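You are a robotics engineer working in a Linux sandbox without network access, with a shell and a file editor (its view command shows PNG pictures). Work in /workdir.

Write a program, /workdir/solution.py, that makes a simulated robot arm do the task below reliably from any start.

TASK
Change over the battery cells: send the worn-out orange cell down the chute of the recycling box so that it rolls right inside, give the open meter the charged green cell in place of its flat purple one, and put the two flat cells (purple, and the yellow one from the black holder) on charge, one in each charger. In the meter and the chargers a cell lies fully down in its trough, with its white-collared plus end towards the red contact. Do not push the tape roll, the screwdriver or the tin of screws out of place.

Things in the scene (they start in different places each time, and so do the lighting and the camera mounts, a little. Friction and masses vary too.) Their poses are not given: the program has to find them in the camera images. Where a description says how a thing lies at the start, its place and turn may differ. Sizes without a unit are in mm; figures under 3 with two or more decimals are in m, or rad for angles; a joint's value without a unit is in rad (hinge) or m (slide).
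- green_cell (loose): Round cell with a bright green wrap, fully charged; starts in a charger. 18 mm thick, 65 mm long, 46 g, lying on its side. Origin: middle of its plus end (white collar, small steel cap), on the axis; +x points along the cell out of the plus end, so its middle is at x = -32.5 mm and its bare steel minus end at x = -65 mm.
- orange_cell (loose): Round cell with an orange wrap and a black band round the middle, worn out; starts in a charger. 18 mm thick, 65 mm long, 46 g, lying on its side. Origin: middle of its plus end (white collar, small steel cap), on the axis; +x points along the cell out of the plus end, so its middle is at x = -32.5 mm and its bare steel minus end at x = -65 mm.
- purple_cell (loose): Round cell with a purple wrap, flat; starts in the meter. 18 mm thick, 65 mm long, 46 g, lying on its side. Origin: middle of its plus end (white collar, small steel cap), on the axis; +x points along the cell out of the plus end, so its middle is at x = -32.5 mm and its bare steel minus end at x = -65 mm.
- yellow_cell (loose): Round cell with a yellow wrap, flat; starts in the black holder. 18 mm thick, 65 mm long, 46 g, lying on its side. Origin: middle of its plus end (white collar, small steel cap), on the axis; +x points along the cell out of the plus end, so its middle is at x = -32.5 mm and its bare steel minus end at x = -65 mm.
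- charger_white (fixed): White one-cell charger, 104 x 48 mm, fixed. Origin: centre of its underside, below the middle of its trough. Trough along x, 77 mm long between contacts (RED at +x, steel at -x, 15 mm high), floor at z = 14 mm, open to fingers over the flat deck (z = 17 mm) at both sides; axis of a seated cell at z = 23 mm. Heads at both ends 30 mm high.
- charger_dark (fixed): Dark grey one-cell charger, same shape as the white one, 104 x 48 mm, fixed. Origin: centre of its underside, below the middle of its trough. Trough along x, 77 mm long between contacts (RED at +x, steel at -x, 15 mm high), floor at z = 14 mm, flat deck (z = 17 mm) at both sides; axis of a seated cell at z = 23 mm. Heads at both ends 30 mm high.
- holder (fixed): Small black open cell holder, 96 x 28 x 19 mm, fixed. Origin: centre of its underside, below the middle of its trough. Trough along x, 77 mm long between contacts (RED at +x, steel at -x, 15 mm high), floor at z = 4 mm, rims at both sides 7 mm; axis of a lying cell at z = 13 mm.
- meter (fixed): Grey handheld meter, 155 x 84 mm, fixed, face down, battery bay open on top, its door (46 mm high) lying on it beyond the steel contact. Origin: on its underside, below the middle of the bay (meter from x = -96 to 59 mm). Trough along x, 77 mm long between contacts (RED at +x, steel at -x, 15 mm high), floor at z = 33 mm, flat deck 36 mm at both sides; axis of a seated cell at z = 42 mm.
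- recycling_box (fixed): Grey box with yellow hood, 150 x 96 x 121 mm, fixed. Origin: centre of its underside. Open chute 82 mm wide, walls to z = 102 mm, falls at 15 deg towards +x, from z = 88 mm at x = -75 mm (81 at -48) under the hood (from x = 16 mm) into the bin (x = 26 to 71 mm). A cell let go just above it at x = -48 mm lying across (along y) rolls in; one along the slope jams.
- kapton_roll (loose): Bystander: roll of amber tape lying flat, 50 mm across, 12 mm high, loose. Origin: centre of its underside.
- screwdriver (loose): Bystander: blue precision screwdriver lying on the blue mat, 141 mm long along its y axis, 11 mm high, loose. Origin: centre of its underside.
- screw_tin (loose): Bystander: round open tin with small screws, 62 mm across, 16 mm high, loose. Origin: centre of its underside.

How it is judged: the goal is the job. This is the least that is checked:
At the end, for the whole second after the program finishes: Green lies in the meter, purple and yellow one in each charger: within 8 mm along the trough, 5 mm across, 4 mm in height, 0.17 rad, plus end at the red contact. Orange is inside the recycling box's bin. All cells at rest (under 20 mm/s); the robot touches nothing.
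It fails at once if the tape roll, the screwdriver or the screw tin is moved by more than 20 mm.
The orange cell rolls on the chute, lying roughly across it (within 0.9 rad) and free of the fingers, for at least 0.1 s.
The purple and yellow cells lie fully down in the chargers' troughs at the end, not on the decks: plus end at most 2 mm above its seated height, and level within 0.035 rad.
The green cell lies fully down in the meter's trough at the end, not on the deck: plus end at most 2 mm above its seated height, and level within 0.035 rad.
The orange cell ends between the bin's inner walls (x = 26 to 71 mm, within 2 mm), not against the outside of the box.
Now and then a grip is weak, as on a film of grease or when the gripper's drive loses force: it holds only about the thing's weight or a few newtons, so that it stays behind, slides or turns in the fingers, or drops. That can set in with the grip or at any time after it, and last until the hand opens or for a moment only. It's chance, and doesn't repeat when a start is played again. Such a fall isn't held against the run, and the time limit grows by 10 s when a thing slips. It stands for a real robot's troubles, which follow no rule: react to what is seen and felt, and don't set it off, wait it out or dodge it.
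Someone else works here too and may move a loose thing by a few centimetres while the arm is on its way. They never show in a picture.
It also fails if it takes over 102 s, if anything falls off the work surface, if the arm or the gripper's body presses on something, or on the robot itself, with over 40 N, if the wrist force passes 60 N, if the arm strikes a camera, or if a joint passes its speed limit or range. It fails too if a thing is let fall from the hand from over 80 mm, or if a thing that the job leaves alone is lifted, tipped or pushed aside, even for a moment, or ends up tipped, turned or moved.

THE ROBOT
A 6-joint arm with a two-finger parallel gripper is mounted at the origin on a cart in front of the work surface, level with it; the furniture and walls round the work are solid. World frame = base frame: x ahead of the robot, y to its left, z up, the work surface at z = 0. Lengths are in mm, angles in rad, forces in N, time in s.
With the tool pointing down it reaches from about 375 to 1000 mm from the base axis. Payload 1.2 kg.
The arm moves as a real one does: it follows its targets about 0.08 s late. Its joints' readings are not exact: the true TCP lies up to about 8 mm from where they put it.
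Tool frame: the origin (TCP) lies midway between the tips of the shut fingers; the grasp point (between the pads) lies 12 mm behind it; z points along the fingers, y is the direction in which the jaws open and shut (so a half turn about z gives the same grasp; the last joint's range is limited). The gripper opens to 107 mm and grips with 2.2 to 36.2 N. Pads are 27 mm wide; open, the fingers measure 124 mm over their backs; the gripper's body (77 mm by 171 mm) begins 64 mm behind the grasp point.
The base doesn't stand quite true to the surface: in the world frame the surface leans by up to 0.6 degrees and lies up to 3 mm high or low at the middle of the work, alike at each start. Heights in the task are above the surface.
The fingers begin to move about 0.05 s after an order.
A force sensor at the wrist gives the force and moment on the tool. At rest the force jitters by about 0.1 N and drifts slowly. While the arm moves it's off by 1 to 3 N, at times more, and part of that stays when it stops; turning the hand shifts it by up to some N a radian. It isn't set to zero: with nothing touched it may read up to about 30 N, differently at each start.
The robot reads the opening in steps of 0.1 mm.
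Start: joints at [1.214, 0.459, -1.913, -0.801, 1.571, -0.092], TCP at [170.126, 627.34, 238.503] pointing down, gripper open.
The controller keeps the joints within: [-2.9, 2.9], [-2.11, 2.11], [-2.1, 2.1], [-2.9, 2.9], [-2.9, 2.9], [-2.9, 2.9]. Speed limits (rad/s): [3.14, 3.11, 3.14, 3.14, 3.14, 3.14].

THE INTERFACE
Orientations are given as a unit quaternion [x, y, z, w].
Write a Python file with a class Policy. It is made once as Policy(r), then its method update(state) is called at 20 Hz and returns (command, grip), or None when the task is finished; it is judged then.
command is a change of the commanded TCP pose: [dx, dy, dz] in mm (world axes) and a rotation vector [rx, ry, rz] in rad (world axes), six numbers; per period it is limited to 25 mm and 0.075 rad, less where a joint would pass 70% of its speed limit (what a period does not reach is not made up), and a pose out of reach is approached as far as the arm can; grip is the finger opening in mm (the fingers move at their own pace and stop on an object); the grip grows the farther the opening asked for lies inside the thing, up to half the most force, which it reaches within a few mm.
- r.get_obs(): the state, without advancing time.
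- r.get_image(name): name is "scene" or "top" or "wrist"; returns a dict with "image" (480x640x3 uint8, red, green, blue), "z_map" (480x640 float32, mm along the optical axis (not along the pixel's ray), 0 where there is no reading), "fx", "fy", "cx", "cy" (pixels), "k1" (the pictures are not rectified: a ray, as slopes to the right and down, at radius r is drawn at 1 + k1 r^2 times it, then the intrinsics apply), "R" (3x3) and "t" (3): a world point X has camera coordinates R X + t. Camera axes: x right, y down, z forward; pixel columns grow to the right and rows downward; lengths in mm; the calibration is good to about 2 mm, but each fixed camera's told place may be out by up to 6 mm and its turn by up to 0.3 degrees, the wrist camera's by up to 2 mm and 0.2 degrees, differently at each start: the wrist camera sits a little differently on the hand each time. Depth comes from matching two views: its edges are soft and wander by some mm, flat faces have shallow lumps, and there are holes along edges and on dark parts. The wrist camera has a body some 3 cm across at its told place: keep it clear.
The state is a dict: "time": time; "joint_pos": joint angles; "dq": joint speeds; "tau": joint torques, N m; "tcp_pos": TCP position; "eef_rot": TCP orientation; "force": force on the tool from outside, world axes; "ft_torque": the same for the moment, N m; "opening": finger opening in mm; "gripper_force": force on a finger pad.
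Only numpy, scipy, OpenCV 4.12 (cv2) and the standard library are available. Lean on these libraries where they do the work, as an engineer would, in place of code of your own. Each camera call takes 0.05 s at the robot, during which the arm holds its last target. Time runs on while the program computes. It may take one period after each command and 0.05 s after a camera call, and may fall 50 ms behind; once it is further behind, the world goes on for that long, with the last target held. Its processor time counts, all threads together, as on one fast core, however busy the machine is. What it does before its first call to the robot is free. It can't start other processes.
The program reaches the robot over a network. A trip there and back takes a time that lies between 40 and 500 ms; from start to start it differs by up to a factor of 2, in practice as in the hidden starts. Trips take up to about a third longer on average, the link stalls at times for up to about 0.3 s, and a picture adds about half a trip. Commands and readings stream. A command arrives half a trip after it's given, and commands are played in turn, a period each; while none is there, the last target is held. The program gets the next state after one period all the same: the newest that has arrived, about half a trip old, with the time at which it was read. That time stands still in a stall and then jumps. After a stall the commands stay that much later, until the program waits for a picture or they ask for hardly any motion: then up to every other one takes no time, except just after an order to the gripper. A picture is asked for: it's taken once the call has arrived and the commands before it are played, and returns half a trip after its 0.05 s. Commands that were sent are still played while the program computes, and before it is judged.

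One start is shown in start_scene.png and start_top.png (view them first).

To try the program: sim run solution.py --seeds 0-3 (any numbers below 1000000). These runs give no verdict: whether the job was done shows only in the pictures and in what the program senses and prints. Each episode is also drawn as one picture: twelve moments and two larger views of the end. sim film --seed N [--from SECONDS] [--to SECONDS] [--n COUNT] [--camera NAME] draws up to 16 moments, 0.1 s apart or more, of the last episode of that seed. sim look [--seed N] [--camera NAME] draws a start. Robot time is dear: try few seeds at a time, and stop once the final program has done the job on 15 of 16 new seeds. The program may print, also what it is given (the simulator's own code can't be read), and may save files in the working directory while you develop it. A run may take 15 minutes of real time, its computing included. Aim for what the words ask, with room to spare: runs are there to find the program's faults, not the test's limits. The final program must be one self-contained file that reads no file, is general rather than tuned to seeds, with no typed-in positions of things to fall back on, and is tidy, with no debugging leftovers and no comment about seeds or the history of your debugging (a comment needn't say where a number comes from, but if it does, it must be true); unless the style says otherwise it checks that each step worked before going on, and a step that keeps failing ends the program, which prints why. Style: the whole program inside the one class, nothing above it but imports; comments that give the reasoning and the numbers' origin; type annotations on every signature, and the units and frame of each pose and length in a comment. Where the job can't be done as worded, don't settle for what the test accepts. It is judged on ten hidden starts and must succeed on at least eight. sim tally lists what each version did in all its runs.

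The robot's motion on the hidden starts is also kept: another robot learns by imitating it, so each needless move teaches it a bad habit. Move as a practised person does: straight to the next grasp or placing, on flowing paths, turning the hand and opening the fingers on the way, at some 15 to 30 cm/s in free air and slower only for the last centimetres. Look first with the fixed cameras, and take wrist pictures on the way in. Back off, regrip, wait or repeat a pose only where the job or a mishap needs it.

View /workdir/start_scene.png

View /workdir/start_top.png

```bash
cd /workdir; ls -la; sim --help; sim run --help; sim look --help; sim film --help; nproc; python3 -c "import numpy, scipy, cv2; print(numpy.__version__, scipy.__version__, cv2.__version__)"
```

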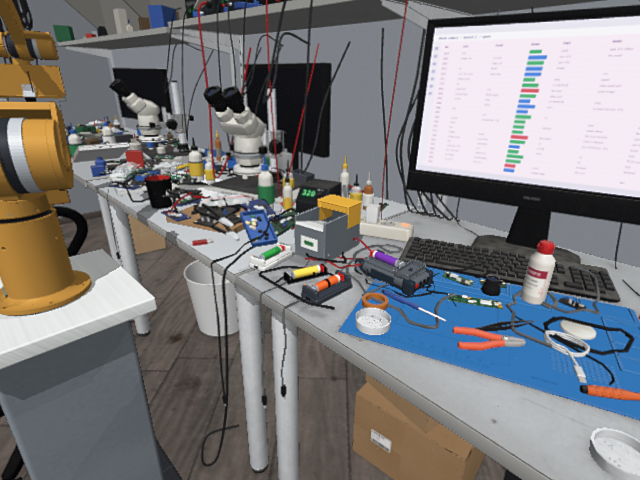

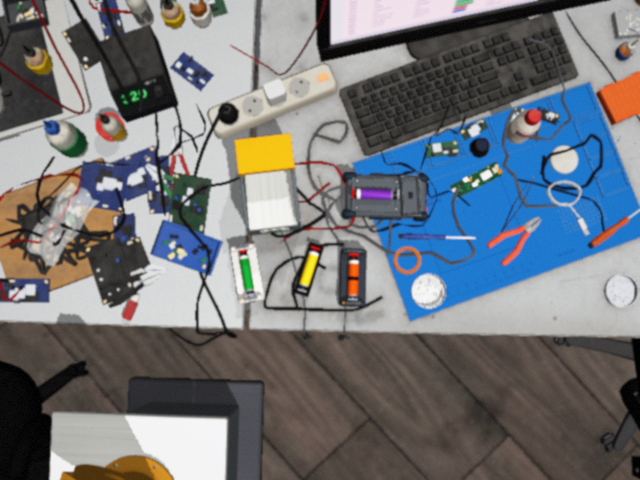

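```text
total 936
drwxr-xr-x  3 agent agent   4096 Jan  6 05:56 .
drwxr-xr-x 23 root  root    4096 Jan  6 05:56 ..
drwxr-xr-x  2 agent agent   4096 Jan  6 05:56 pics
-rw-r--r--  1 agent agent 444642 Jan  1  1970 start_scene.png
-rw-r--r--  1 agent agent 498094 Jan  1  1970 start_top.png
usage: sim [-h] {run,look,film,tally} ...

positional arguments:
  {run,look,film,tally}

options:
  -h, --help            show this help message and exit
usage: sim run [-h] [--seeds SEEDS] [--film] program

positional arguments:
  program

options:
  -h, --help     show this help message and exit
  --seeds SEEDS
  --film
usage: sim look [-h] [--seed SEED] [--camera CAMERA]

options:
  -h, --help       show this help message and exit
  --seed SEED
  --camera CAMERA
usage: sim film [-h] [--seed SEED] [--from START] [--to STOP] [--n N]
                [--camera CAMERA]

options:
  -h, --help       show this help message and exit
  --seed SEED
  --from START
  --to STOP
  --n N
  --camera CAMERA
4
2.3.5 1.16.1 4.12.0
```

```bash
cd /workdir; mkdir -p d; cat > cap.py <<'E'
import numpy as np, pickle, time, os
class Policy:
    def __init__(s, r):
        s.r=r
        o=r.get_obs(); print(o)
        d={'obs':o}
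        for n in ('top','scene','wrist'):
            d[n]=r.get_image(n)
            print(n, r.get_obs()['time'], {k:v for k,v in d[n].items() if k not in('image','z_map')})
        i=len([f for f in os.listdir('/workdir/d') if f.startswith('cap')])
        pickle.dump(d,open('/workdir/d/cap%d_%d.pkl'%(i,os.getpid()),'wb'))
    def update(s, st):
        return None
E
sim run cap.py --seeds 0-1; ls d pics; sim look --seed 2 --camera top; sim tally
```

```text
seed 0: ran (1.63 s)
  peaks (forces smoothed over 0.04 s; joint_speed as a share of its limit): {'wrist_N': 0.01, 'joint_speed': 0.0}
  printed:
    {'time': 0.0, 'joint_pos': array([ 1.21359807,  0.45911902, -1.91327884, -0.80003807,  1.57080502,
           -0.09240909]), 'dq': array([ 1.06128575e-03, -6.69179984e-04, -2.30792717e-03, -7.26870579e-04,
           -1.92970598e-03, -3.30134568e-05]), 'tau': array([-5.45246967e-02, -2.07177361e+01,  8.28470040e+00, -1.99281389e+00,
           -1.19988801e-02,  1.36946610e-02]), 'tcp_pos': array([170.01302465, 627.03638324, 237.85774107]), 'eef_rot': array([ 7.94262246e-01,  6.07574583e-01, -6.64388485e-04,  4.11955897e-04]), 'force': array([  8.42322661,  16.30899535, -27.32519273]), 'ft_torque': array([ 0.4195611 , -0.51388288, -0.17618676]), 'gripper_force': 0.0, 'opening': 106.799}
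    top 0.0917 {'fx': 767.7120316140288, 'fy': 767.7120316140288, 'cx': 321.8184300452483, 'cy': 243.22630847915994, 'k1': -0.1132558489535216, 'R': array([[ 0.00266532, -0.9999917 ,  0.00308033],
           [-0.9937141 , -0.0029933 , -0.1119077 ],
           [ 0.11191599, -0.0027627 , -0.99371383]]), 't': array([-299.80308169,  490.6585505 , 1313.78143346])}
    scene 0.2083 {'fx': 379.4193837846666, 'fy': 379.4193837846666, 'cx': 326.27617194417525, 'cy': 241.28472815345472, 'k1': 0.027069434651752714, 'R': array([[ 0.69173991, -0.72143024, -0.03216071],
           [-0.31050205, -0.25692491, -0.91519291],
           [ 0.65198495,  0.64306143, -0.40173078]]), 't': array([-556.50452451,  108.99068272,  765.72246323])}
    wrist 0.3167 {'fx': 522.888533019033, 'fy': 522.888533019033, 'cx': 312.3876152485869, 'cy': 239.68384663848317, 'k1': -0.00881072295069242, 'R': array([[ 0.96506638, -0.262003  , -0.00114567],
           [-0.25292214, -0.93274138,  0.25695117],
           [-0.06839059, -0.24768517, -0.96642371]]), 't': array([ 22.93728616, 593.50787722, 566.85839232])}
seed 1: ran (1.66 s)
  peaks (forces smoothed over 0.04 s; joint_speed as a share of its limit): {'wrist_N': 0.01, 'joint_speed': 0.0}
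  printed:
    {'time': 0.0, 'joint_pos': array([ 1.21360229,  0.45912289, -1.91328473, -0.80004228,  1.57080621,
           -0.09239791]), 'dq': array([-0.00050564,  0.00043539, -0.00197373,  0.00012187,  0.00243056,
            0.00194409]), 'tau': array([ -0.04708071, -20.76274983,   8.30169017,  -1.98771603,
             0.02593403,   0.0319304 ]), 'tcp_pos': array([170.00940664, 627.03525062, 237.85342281]), 'eef_rot': array([ 7.94264356e-01,  6.07571820e-01, -6.67056978e-04,  4.12933524e-04]), 'force': array([  2.46170918, -15.46260095,  -7.04387061]), 'ft_torque': array([-0.16755518,  0.05581284, -0.16427376]), 'gripper_force': 0.0, 'opening': 106.799}
    top 0.1 {'fx': 767.7120316140288, 'fy': 767.7120316140288, 'cx': 321.8184300452483, 'cy': 243.22630847915994, 'k1': -0.1132558489535216, 'R': array([[-0.01921854, -0.99979657,  0.00612091],
           [-0.99598626,  0.01860929, -0.08755035],
           [ 0.08741863, -0.00777893, -0.99614129]]), 't': array([-307.08619413,  464.20751712, 1319.45514785])}
    scene 0.2167 {'fx': 379.4193837846666, 'fy': 379.4193837846666, 'cx': 326.27617194417525, 'cy': 241.28472815345472, 'k1': 0.027069434651752714, 'R': array([[ 0.6932744 , -0.72065276, -0.0054959 ],
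           [-0.29323699, -0.27511398, -0.91560055],
           [ 0.65831806,  0.63637402, -0.40205153]]), 't': array([-564.0460049 ,  106.95367093,  739.24839224])}
    wrist 0.3333 {'fx': 522.888533019033, 'fy': 522.888533019033, 'cx': 312.3876152485869, 'cy': 239.68384663848317, 'k1': -0.00881072295069242, 'R': array([[ 0.96506643, -0.2620028 , -0.00114542],
           [-0.252922  , -0.93274137,  0.25695134],
           [-0.06839035, -0.24768541, -0.96642366]]), 't': array([ 22.93716161, 593.50756898, 566.85931423])}
2 run
d:
cap0_871.pkl
cap1_872.pkl

pics:
picture: /workdir/pics/look_1.png
version 1, cap.py: 2 runs, on seeds 0-1; peak wrist force 0 N, highest fall 0 mm, largest shift of a thing to be left alone 0 mm
The program as it stands hasn't run.
```

```bash
cd /workdir; sim run cap.py --seeds 2-9 | grep -E "^seed|top 0"; cat > v.py <<'E'
import pickle,glob,cv2,numpy as np
fs=sorted(glob.glob('d/cap*'),key=lambda f:int(f.split('_')[-1][:-4]))
ims=[]
for f in fs:
    d=pickle.load(open(f,'rb'))
    ims.append(cv2.resize(d['top']['image'][100:350,170:490,::-1],None,fx=2,fy=2,interpolation=cv2.INTER_CUBIC))
cv2.imwrite('a.png',np.vstack([np.hstack(ims[i:i+3]) for i in (0,3,6)]))
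d=pickle.load(open(fs[0],'rb'))
def dz(z,a,b): return cv2.applyColorMap(np.clip((z-a)/(b-a)*255,0,255).astype(np.uint8),cv2.COLORMAP_TURBO)
cv2.imwrite('b.png',np.vstack([np.hstack([d[n]['image'][...,::-1],dz(d[n]['z_map'],a,b)]) for n,a,b in (('top',1250,1450),('scene',500,1500),('wrist',100,500))]))
E
python3 v.py
```

View /workdir/a.png

View /workdir/b.png

```text
seed 2: ran (1.72 s, 0.08 s of it while the program computed)
    top 0.175 {'fx': 767.7120316140288, 'fy': 767.7120316140288, 'cx': 321.8184300452483, 'cy': 243.22630847915994, 'k1': -0.1132558489535216, 'R': array([[-0.0293121 , -0.99955865, -0.00482854],
seed 3: ran (1.7 s)
    top 0.1083 {'fx': 767.7120316140288, 'fy': 767.7120316140288, 'cx': 321.8184300452483, 'cy': 243.22630847915994, 'k1': -0.1132558489535216, 'R': array([[-0.012477  , -0.99991879, -0.00259549],
seed 4: ran (1.7 s, 0.06 s of it while the program computed)
    top 0.15 {'fx': 767.7120316140288, 'fy': 767.7120316140288, 'cx': 321.8184300452483, 'cy': 243.22630847915994, 'k1': -0.1132558489535216, 'R': array([[-0.03276804, -0.99944311,  0.00630208],
seed 5: ran (1.74 s, 0.09 s of it while the program computed)
    top 0.1917 {'fx': 767.7120316140288, 'fy': 767.7120316140288, 'cx': 321.8184300452483, 'cy': 243.22630847915994, 'k1': -0.1132558489535216, 'R': array([[-0.01977646, -0.99980023,  0.00289809],
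seed 6: ran (1.73 s, 0.08 s of it while the program computed)
    top 0.0917 {'fx': 767.7120316140288, 'fy': 767.7120316140288, 'cx': 321.8184300452483, 'cy': 243.22630847915994, 'k1': -0.1132558489535216, 'R': array([[ 0.02378874, -0.9997165 , -0.00100575],
seed 7: ran (1.71 s, 0.05 s of it while the program computed)
    top 0.15 {'fx': 767.7120316140288, 'fy': 767.7120316140288, 'cx': 321.8184300452483, 'cy': 243.22630847915994, 'k1': -0.1132558489535216, 'R': array([[-0.01562381, -0.99951148,  0.02706844],
seed 8: ran (1.64 s)
    top 0.1 {'fx': 767.7120316140288, 'fy': 767.7120316140288, 'cx': 321.8184300452483, 'cy': 243.22630847915994, 'k1': -0.1132558489535216, 'R': array([[-0.02878793, -0.9995103 ,  0.01226436],
seed 9: ran (1.63 s)
    top 0.0917 {'fx': 767.7120316140288, 'fy': 767.7120316140288, 'cx': 321.8184300452483, 'cy': 243.22630847915994, 'k1': -0.1132558489535216, 'R': array([[ 0.01015537, -0.99988674, -0.01110749],
```

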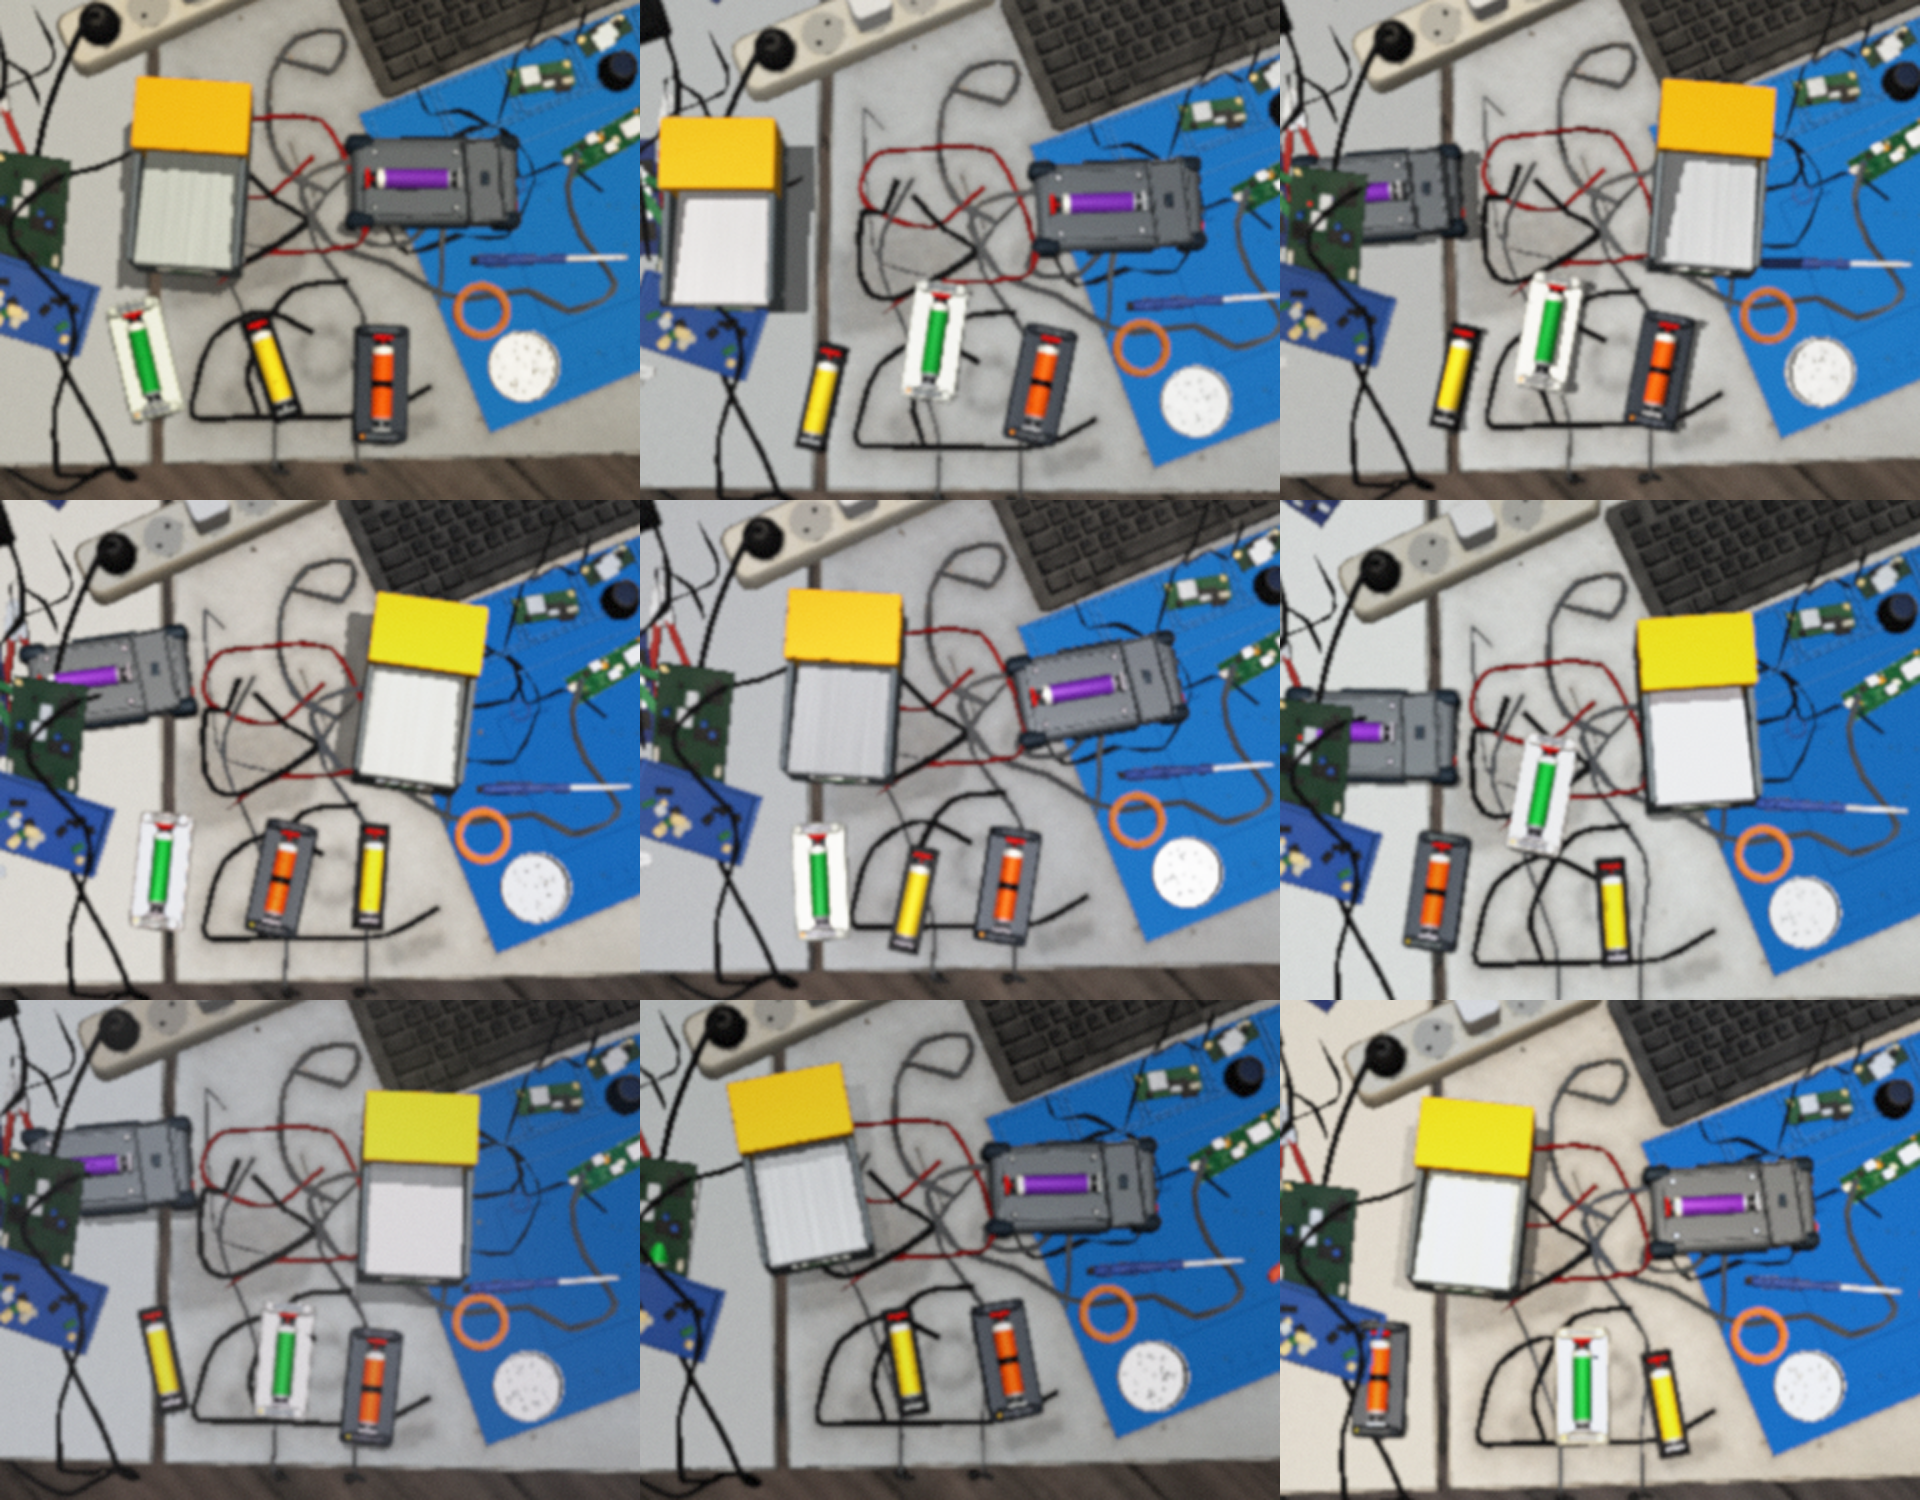

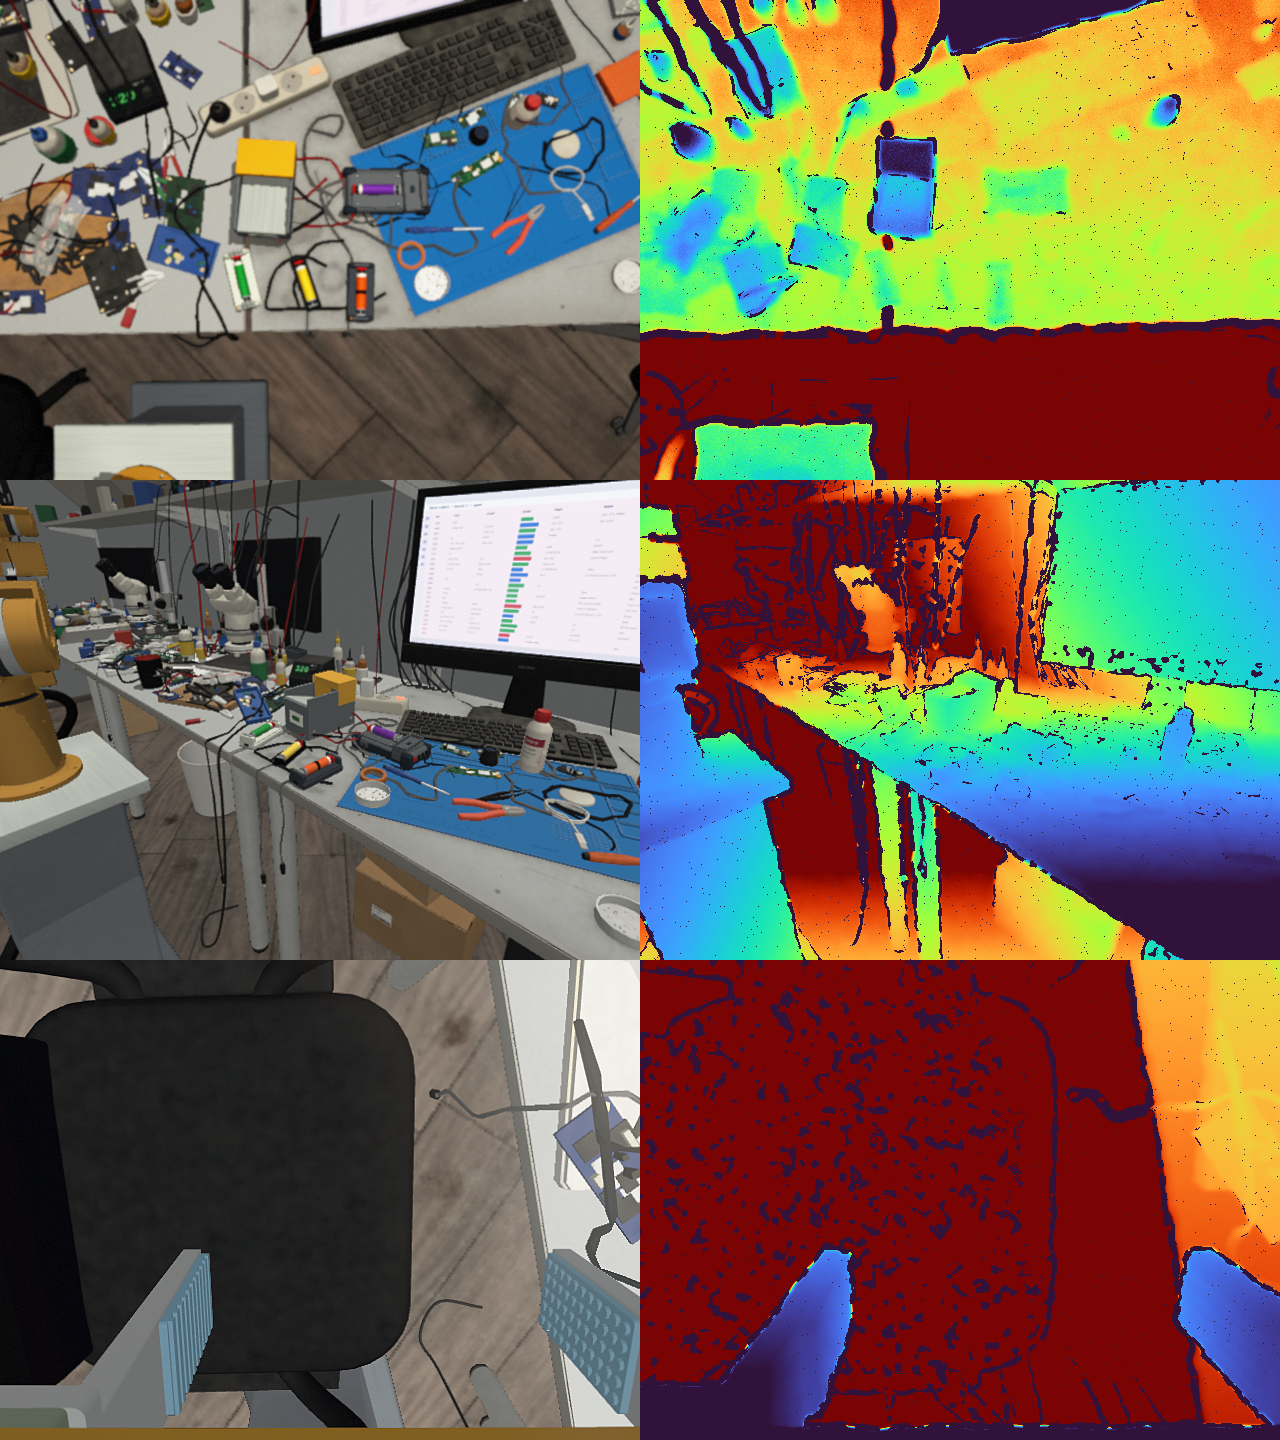

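```bash
cd /workdir; cat > v.py <<'E'
import pickle,glob,cv2,numpy as np
fs=sorted(glob.glob('d/cap*'),key=lambda f:int(f.split('_')[-1][:-4]))
print(fs)
rows=[]
for i in (7,2,5):
    d=pickle.load(open(fs[i],'rb'))
    a=cv2.resize(d['top']['image'][130:340,100:380,::-1],None,fx=3,fy=3,interpolation=cv2.INTER_CUBIC)
    b=cv2.resize(d['scene']['image'][170:310,190:400,::-1],None,fx=4.5,fy=4.5,interpolation=cv2.INTER_CUBIC)
    rows.append(np.hstack([a,b]))
cv2.imwrite('a.png',np.vstack(rows))
E
python3 v.py
```

View /workdir/a.png

```text
['d/cap0_871.pkl', 'd/cap1_872.pkl', 'd/cap2_922.pkl', 'd/cap3_925.pkl', 'd/cap4_926.pkl', 'd/cap5_928.pkl', 'd/cap6_961.pkl', 'd/cap7_964.pkl', 'd/cap8_971.pkl', 'd/cap9_975.pkl']
```

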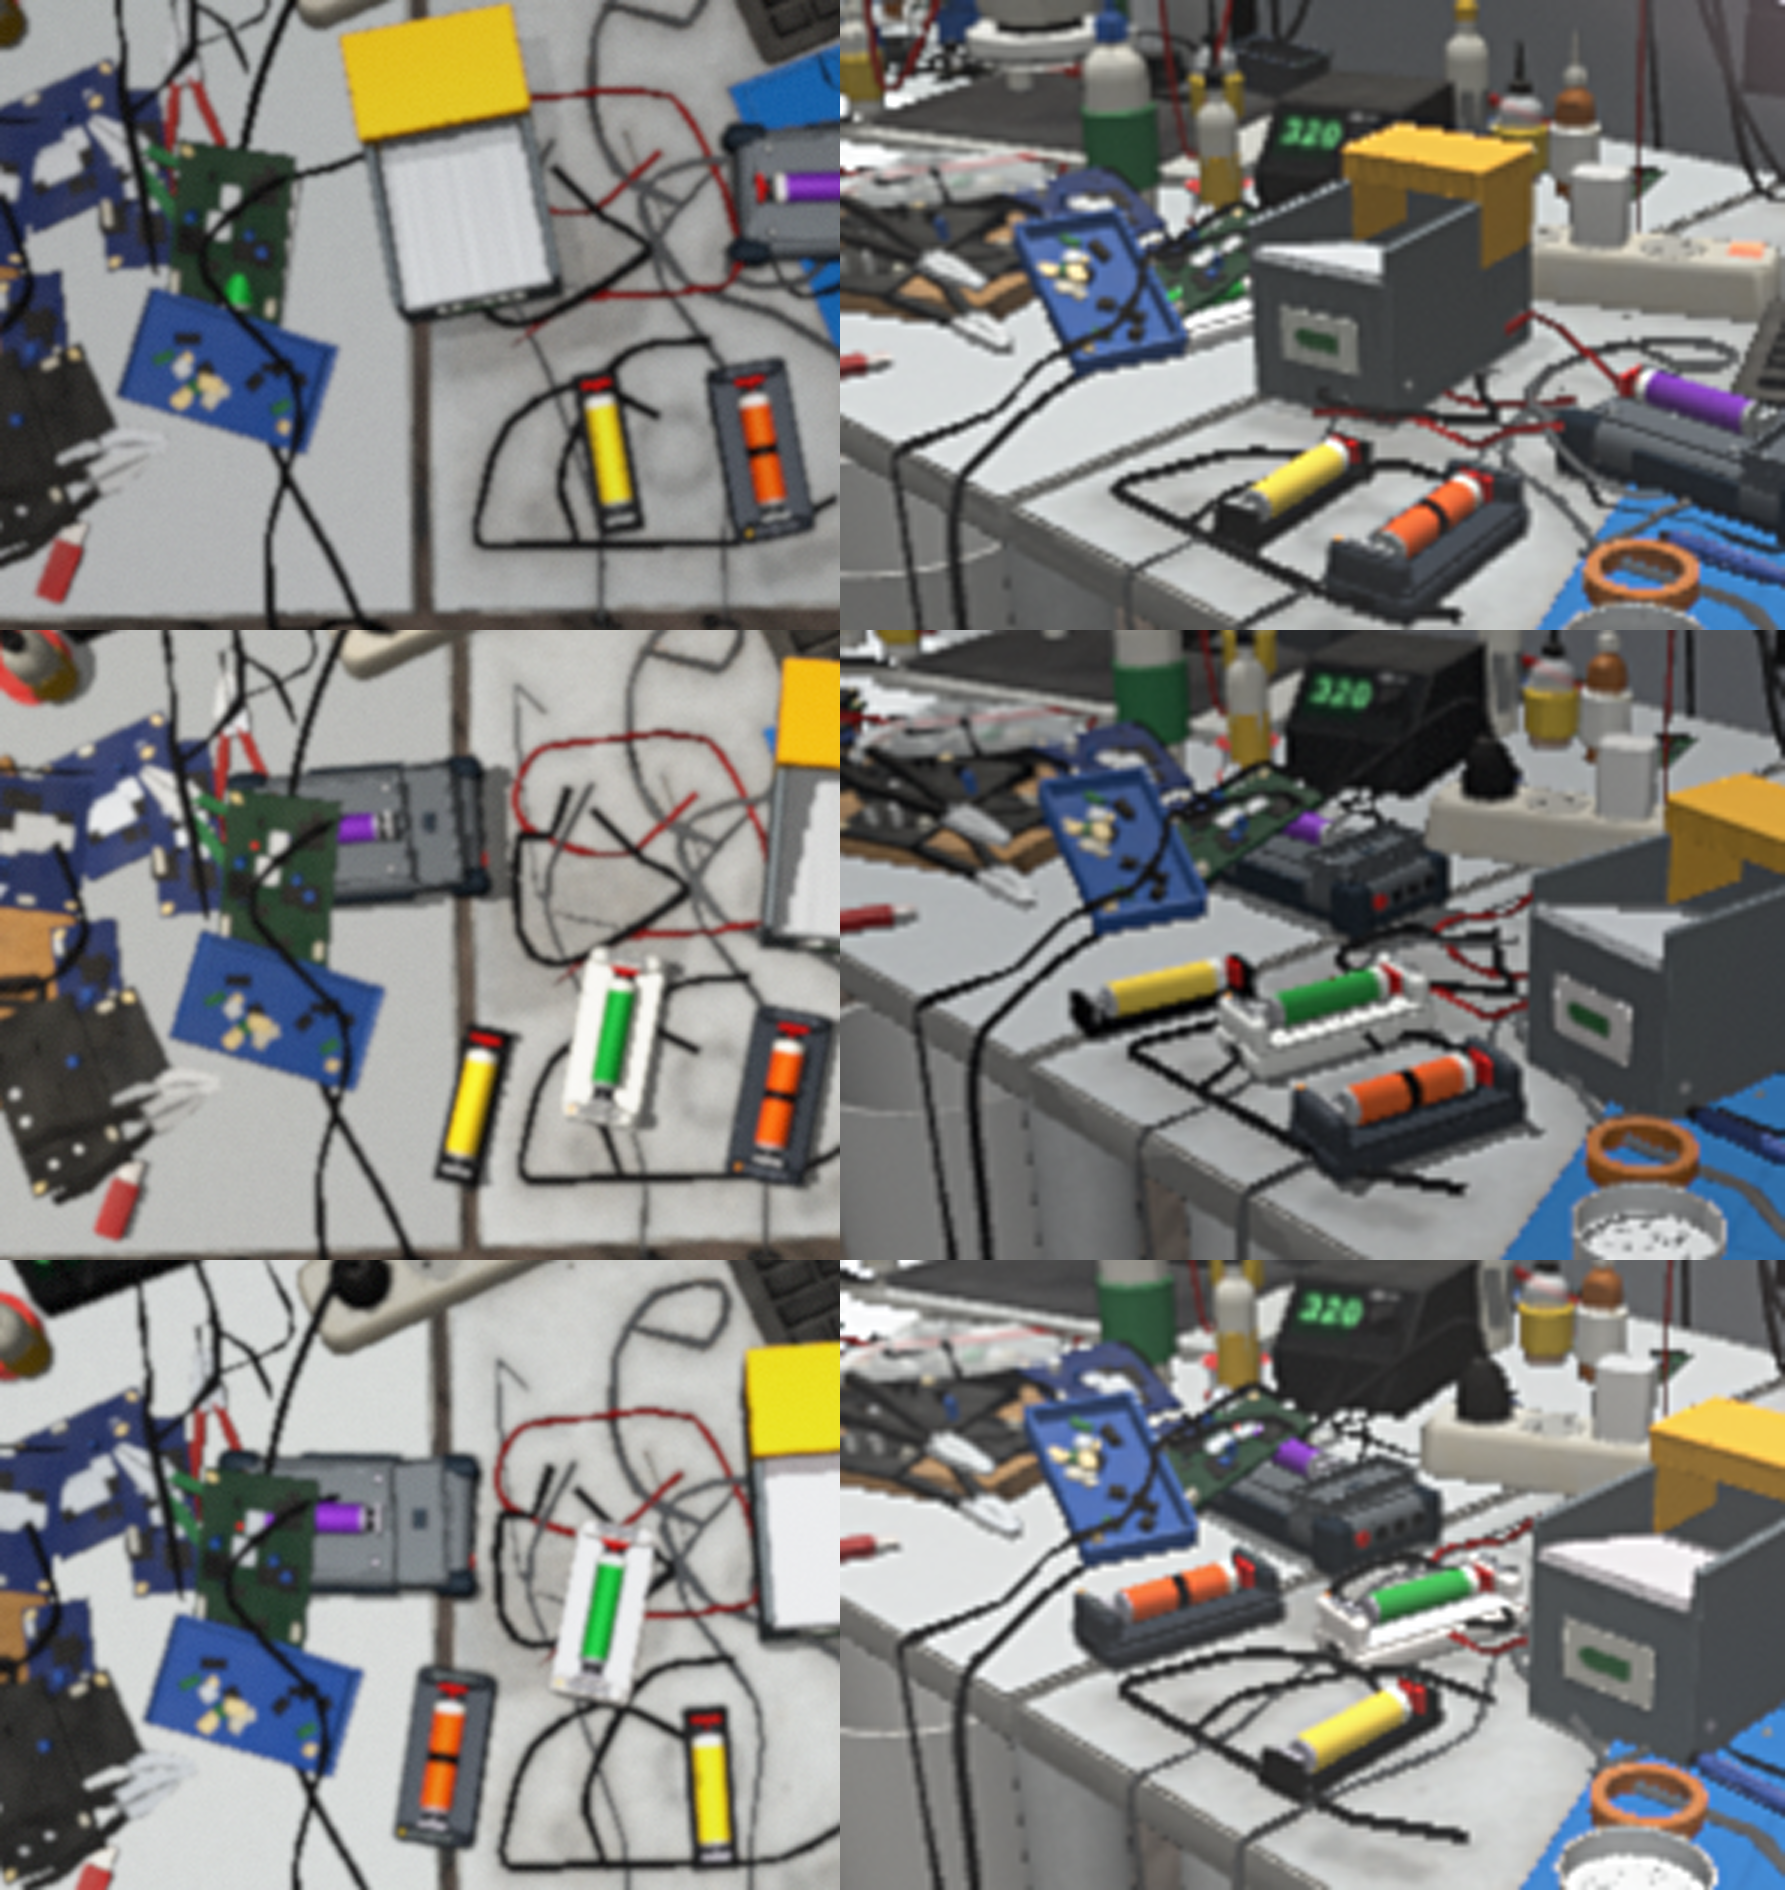

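```bash
cd /workdir; mkdir -p look; time (for s in $(seq 10 57); do p=$(sim look --seed $s --camera top | sed -n 's/^picture: //p'); cp $p look/top_$s.png; done); cat > v2.py <<'E'
import cv2,numpy as np
ims=[]
for s in range(10,58):
    im=cv2.imread(f'look/top_{s}.png'); 
    a=cv2.resize(im[110:350,130:480],None,fx=1.4,fy=1.4,interpolation=cv2.INTER_CUBIC); cv2.putText(a,str(s),(5,25),0,.9,(0,0,255),2); ims.append(a)
print(im.shape)
for k,n in ((0,'a'),(24,'b')):
    cv2.imwrite(n+'.png',np.vstack([np.hstack(ims[k+i:k+i+4]) for i in range(0,24,4)]))
E
python3 v2.py
```

View /workdir/a.png

View /workdir/b.png

```text
(480, 640, 3)

real	3m40.355s
user	0m2.039s
sys	0m0.615s
```

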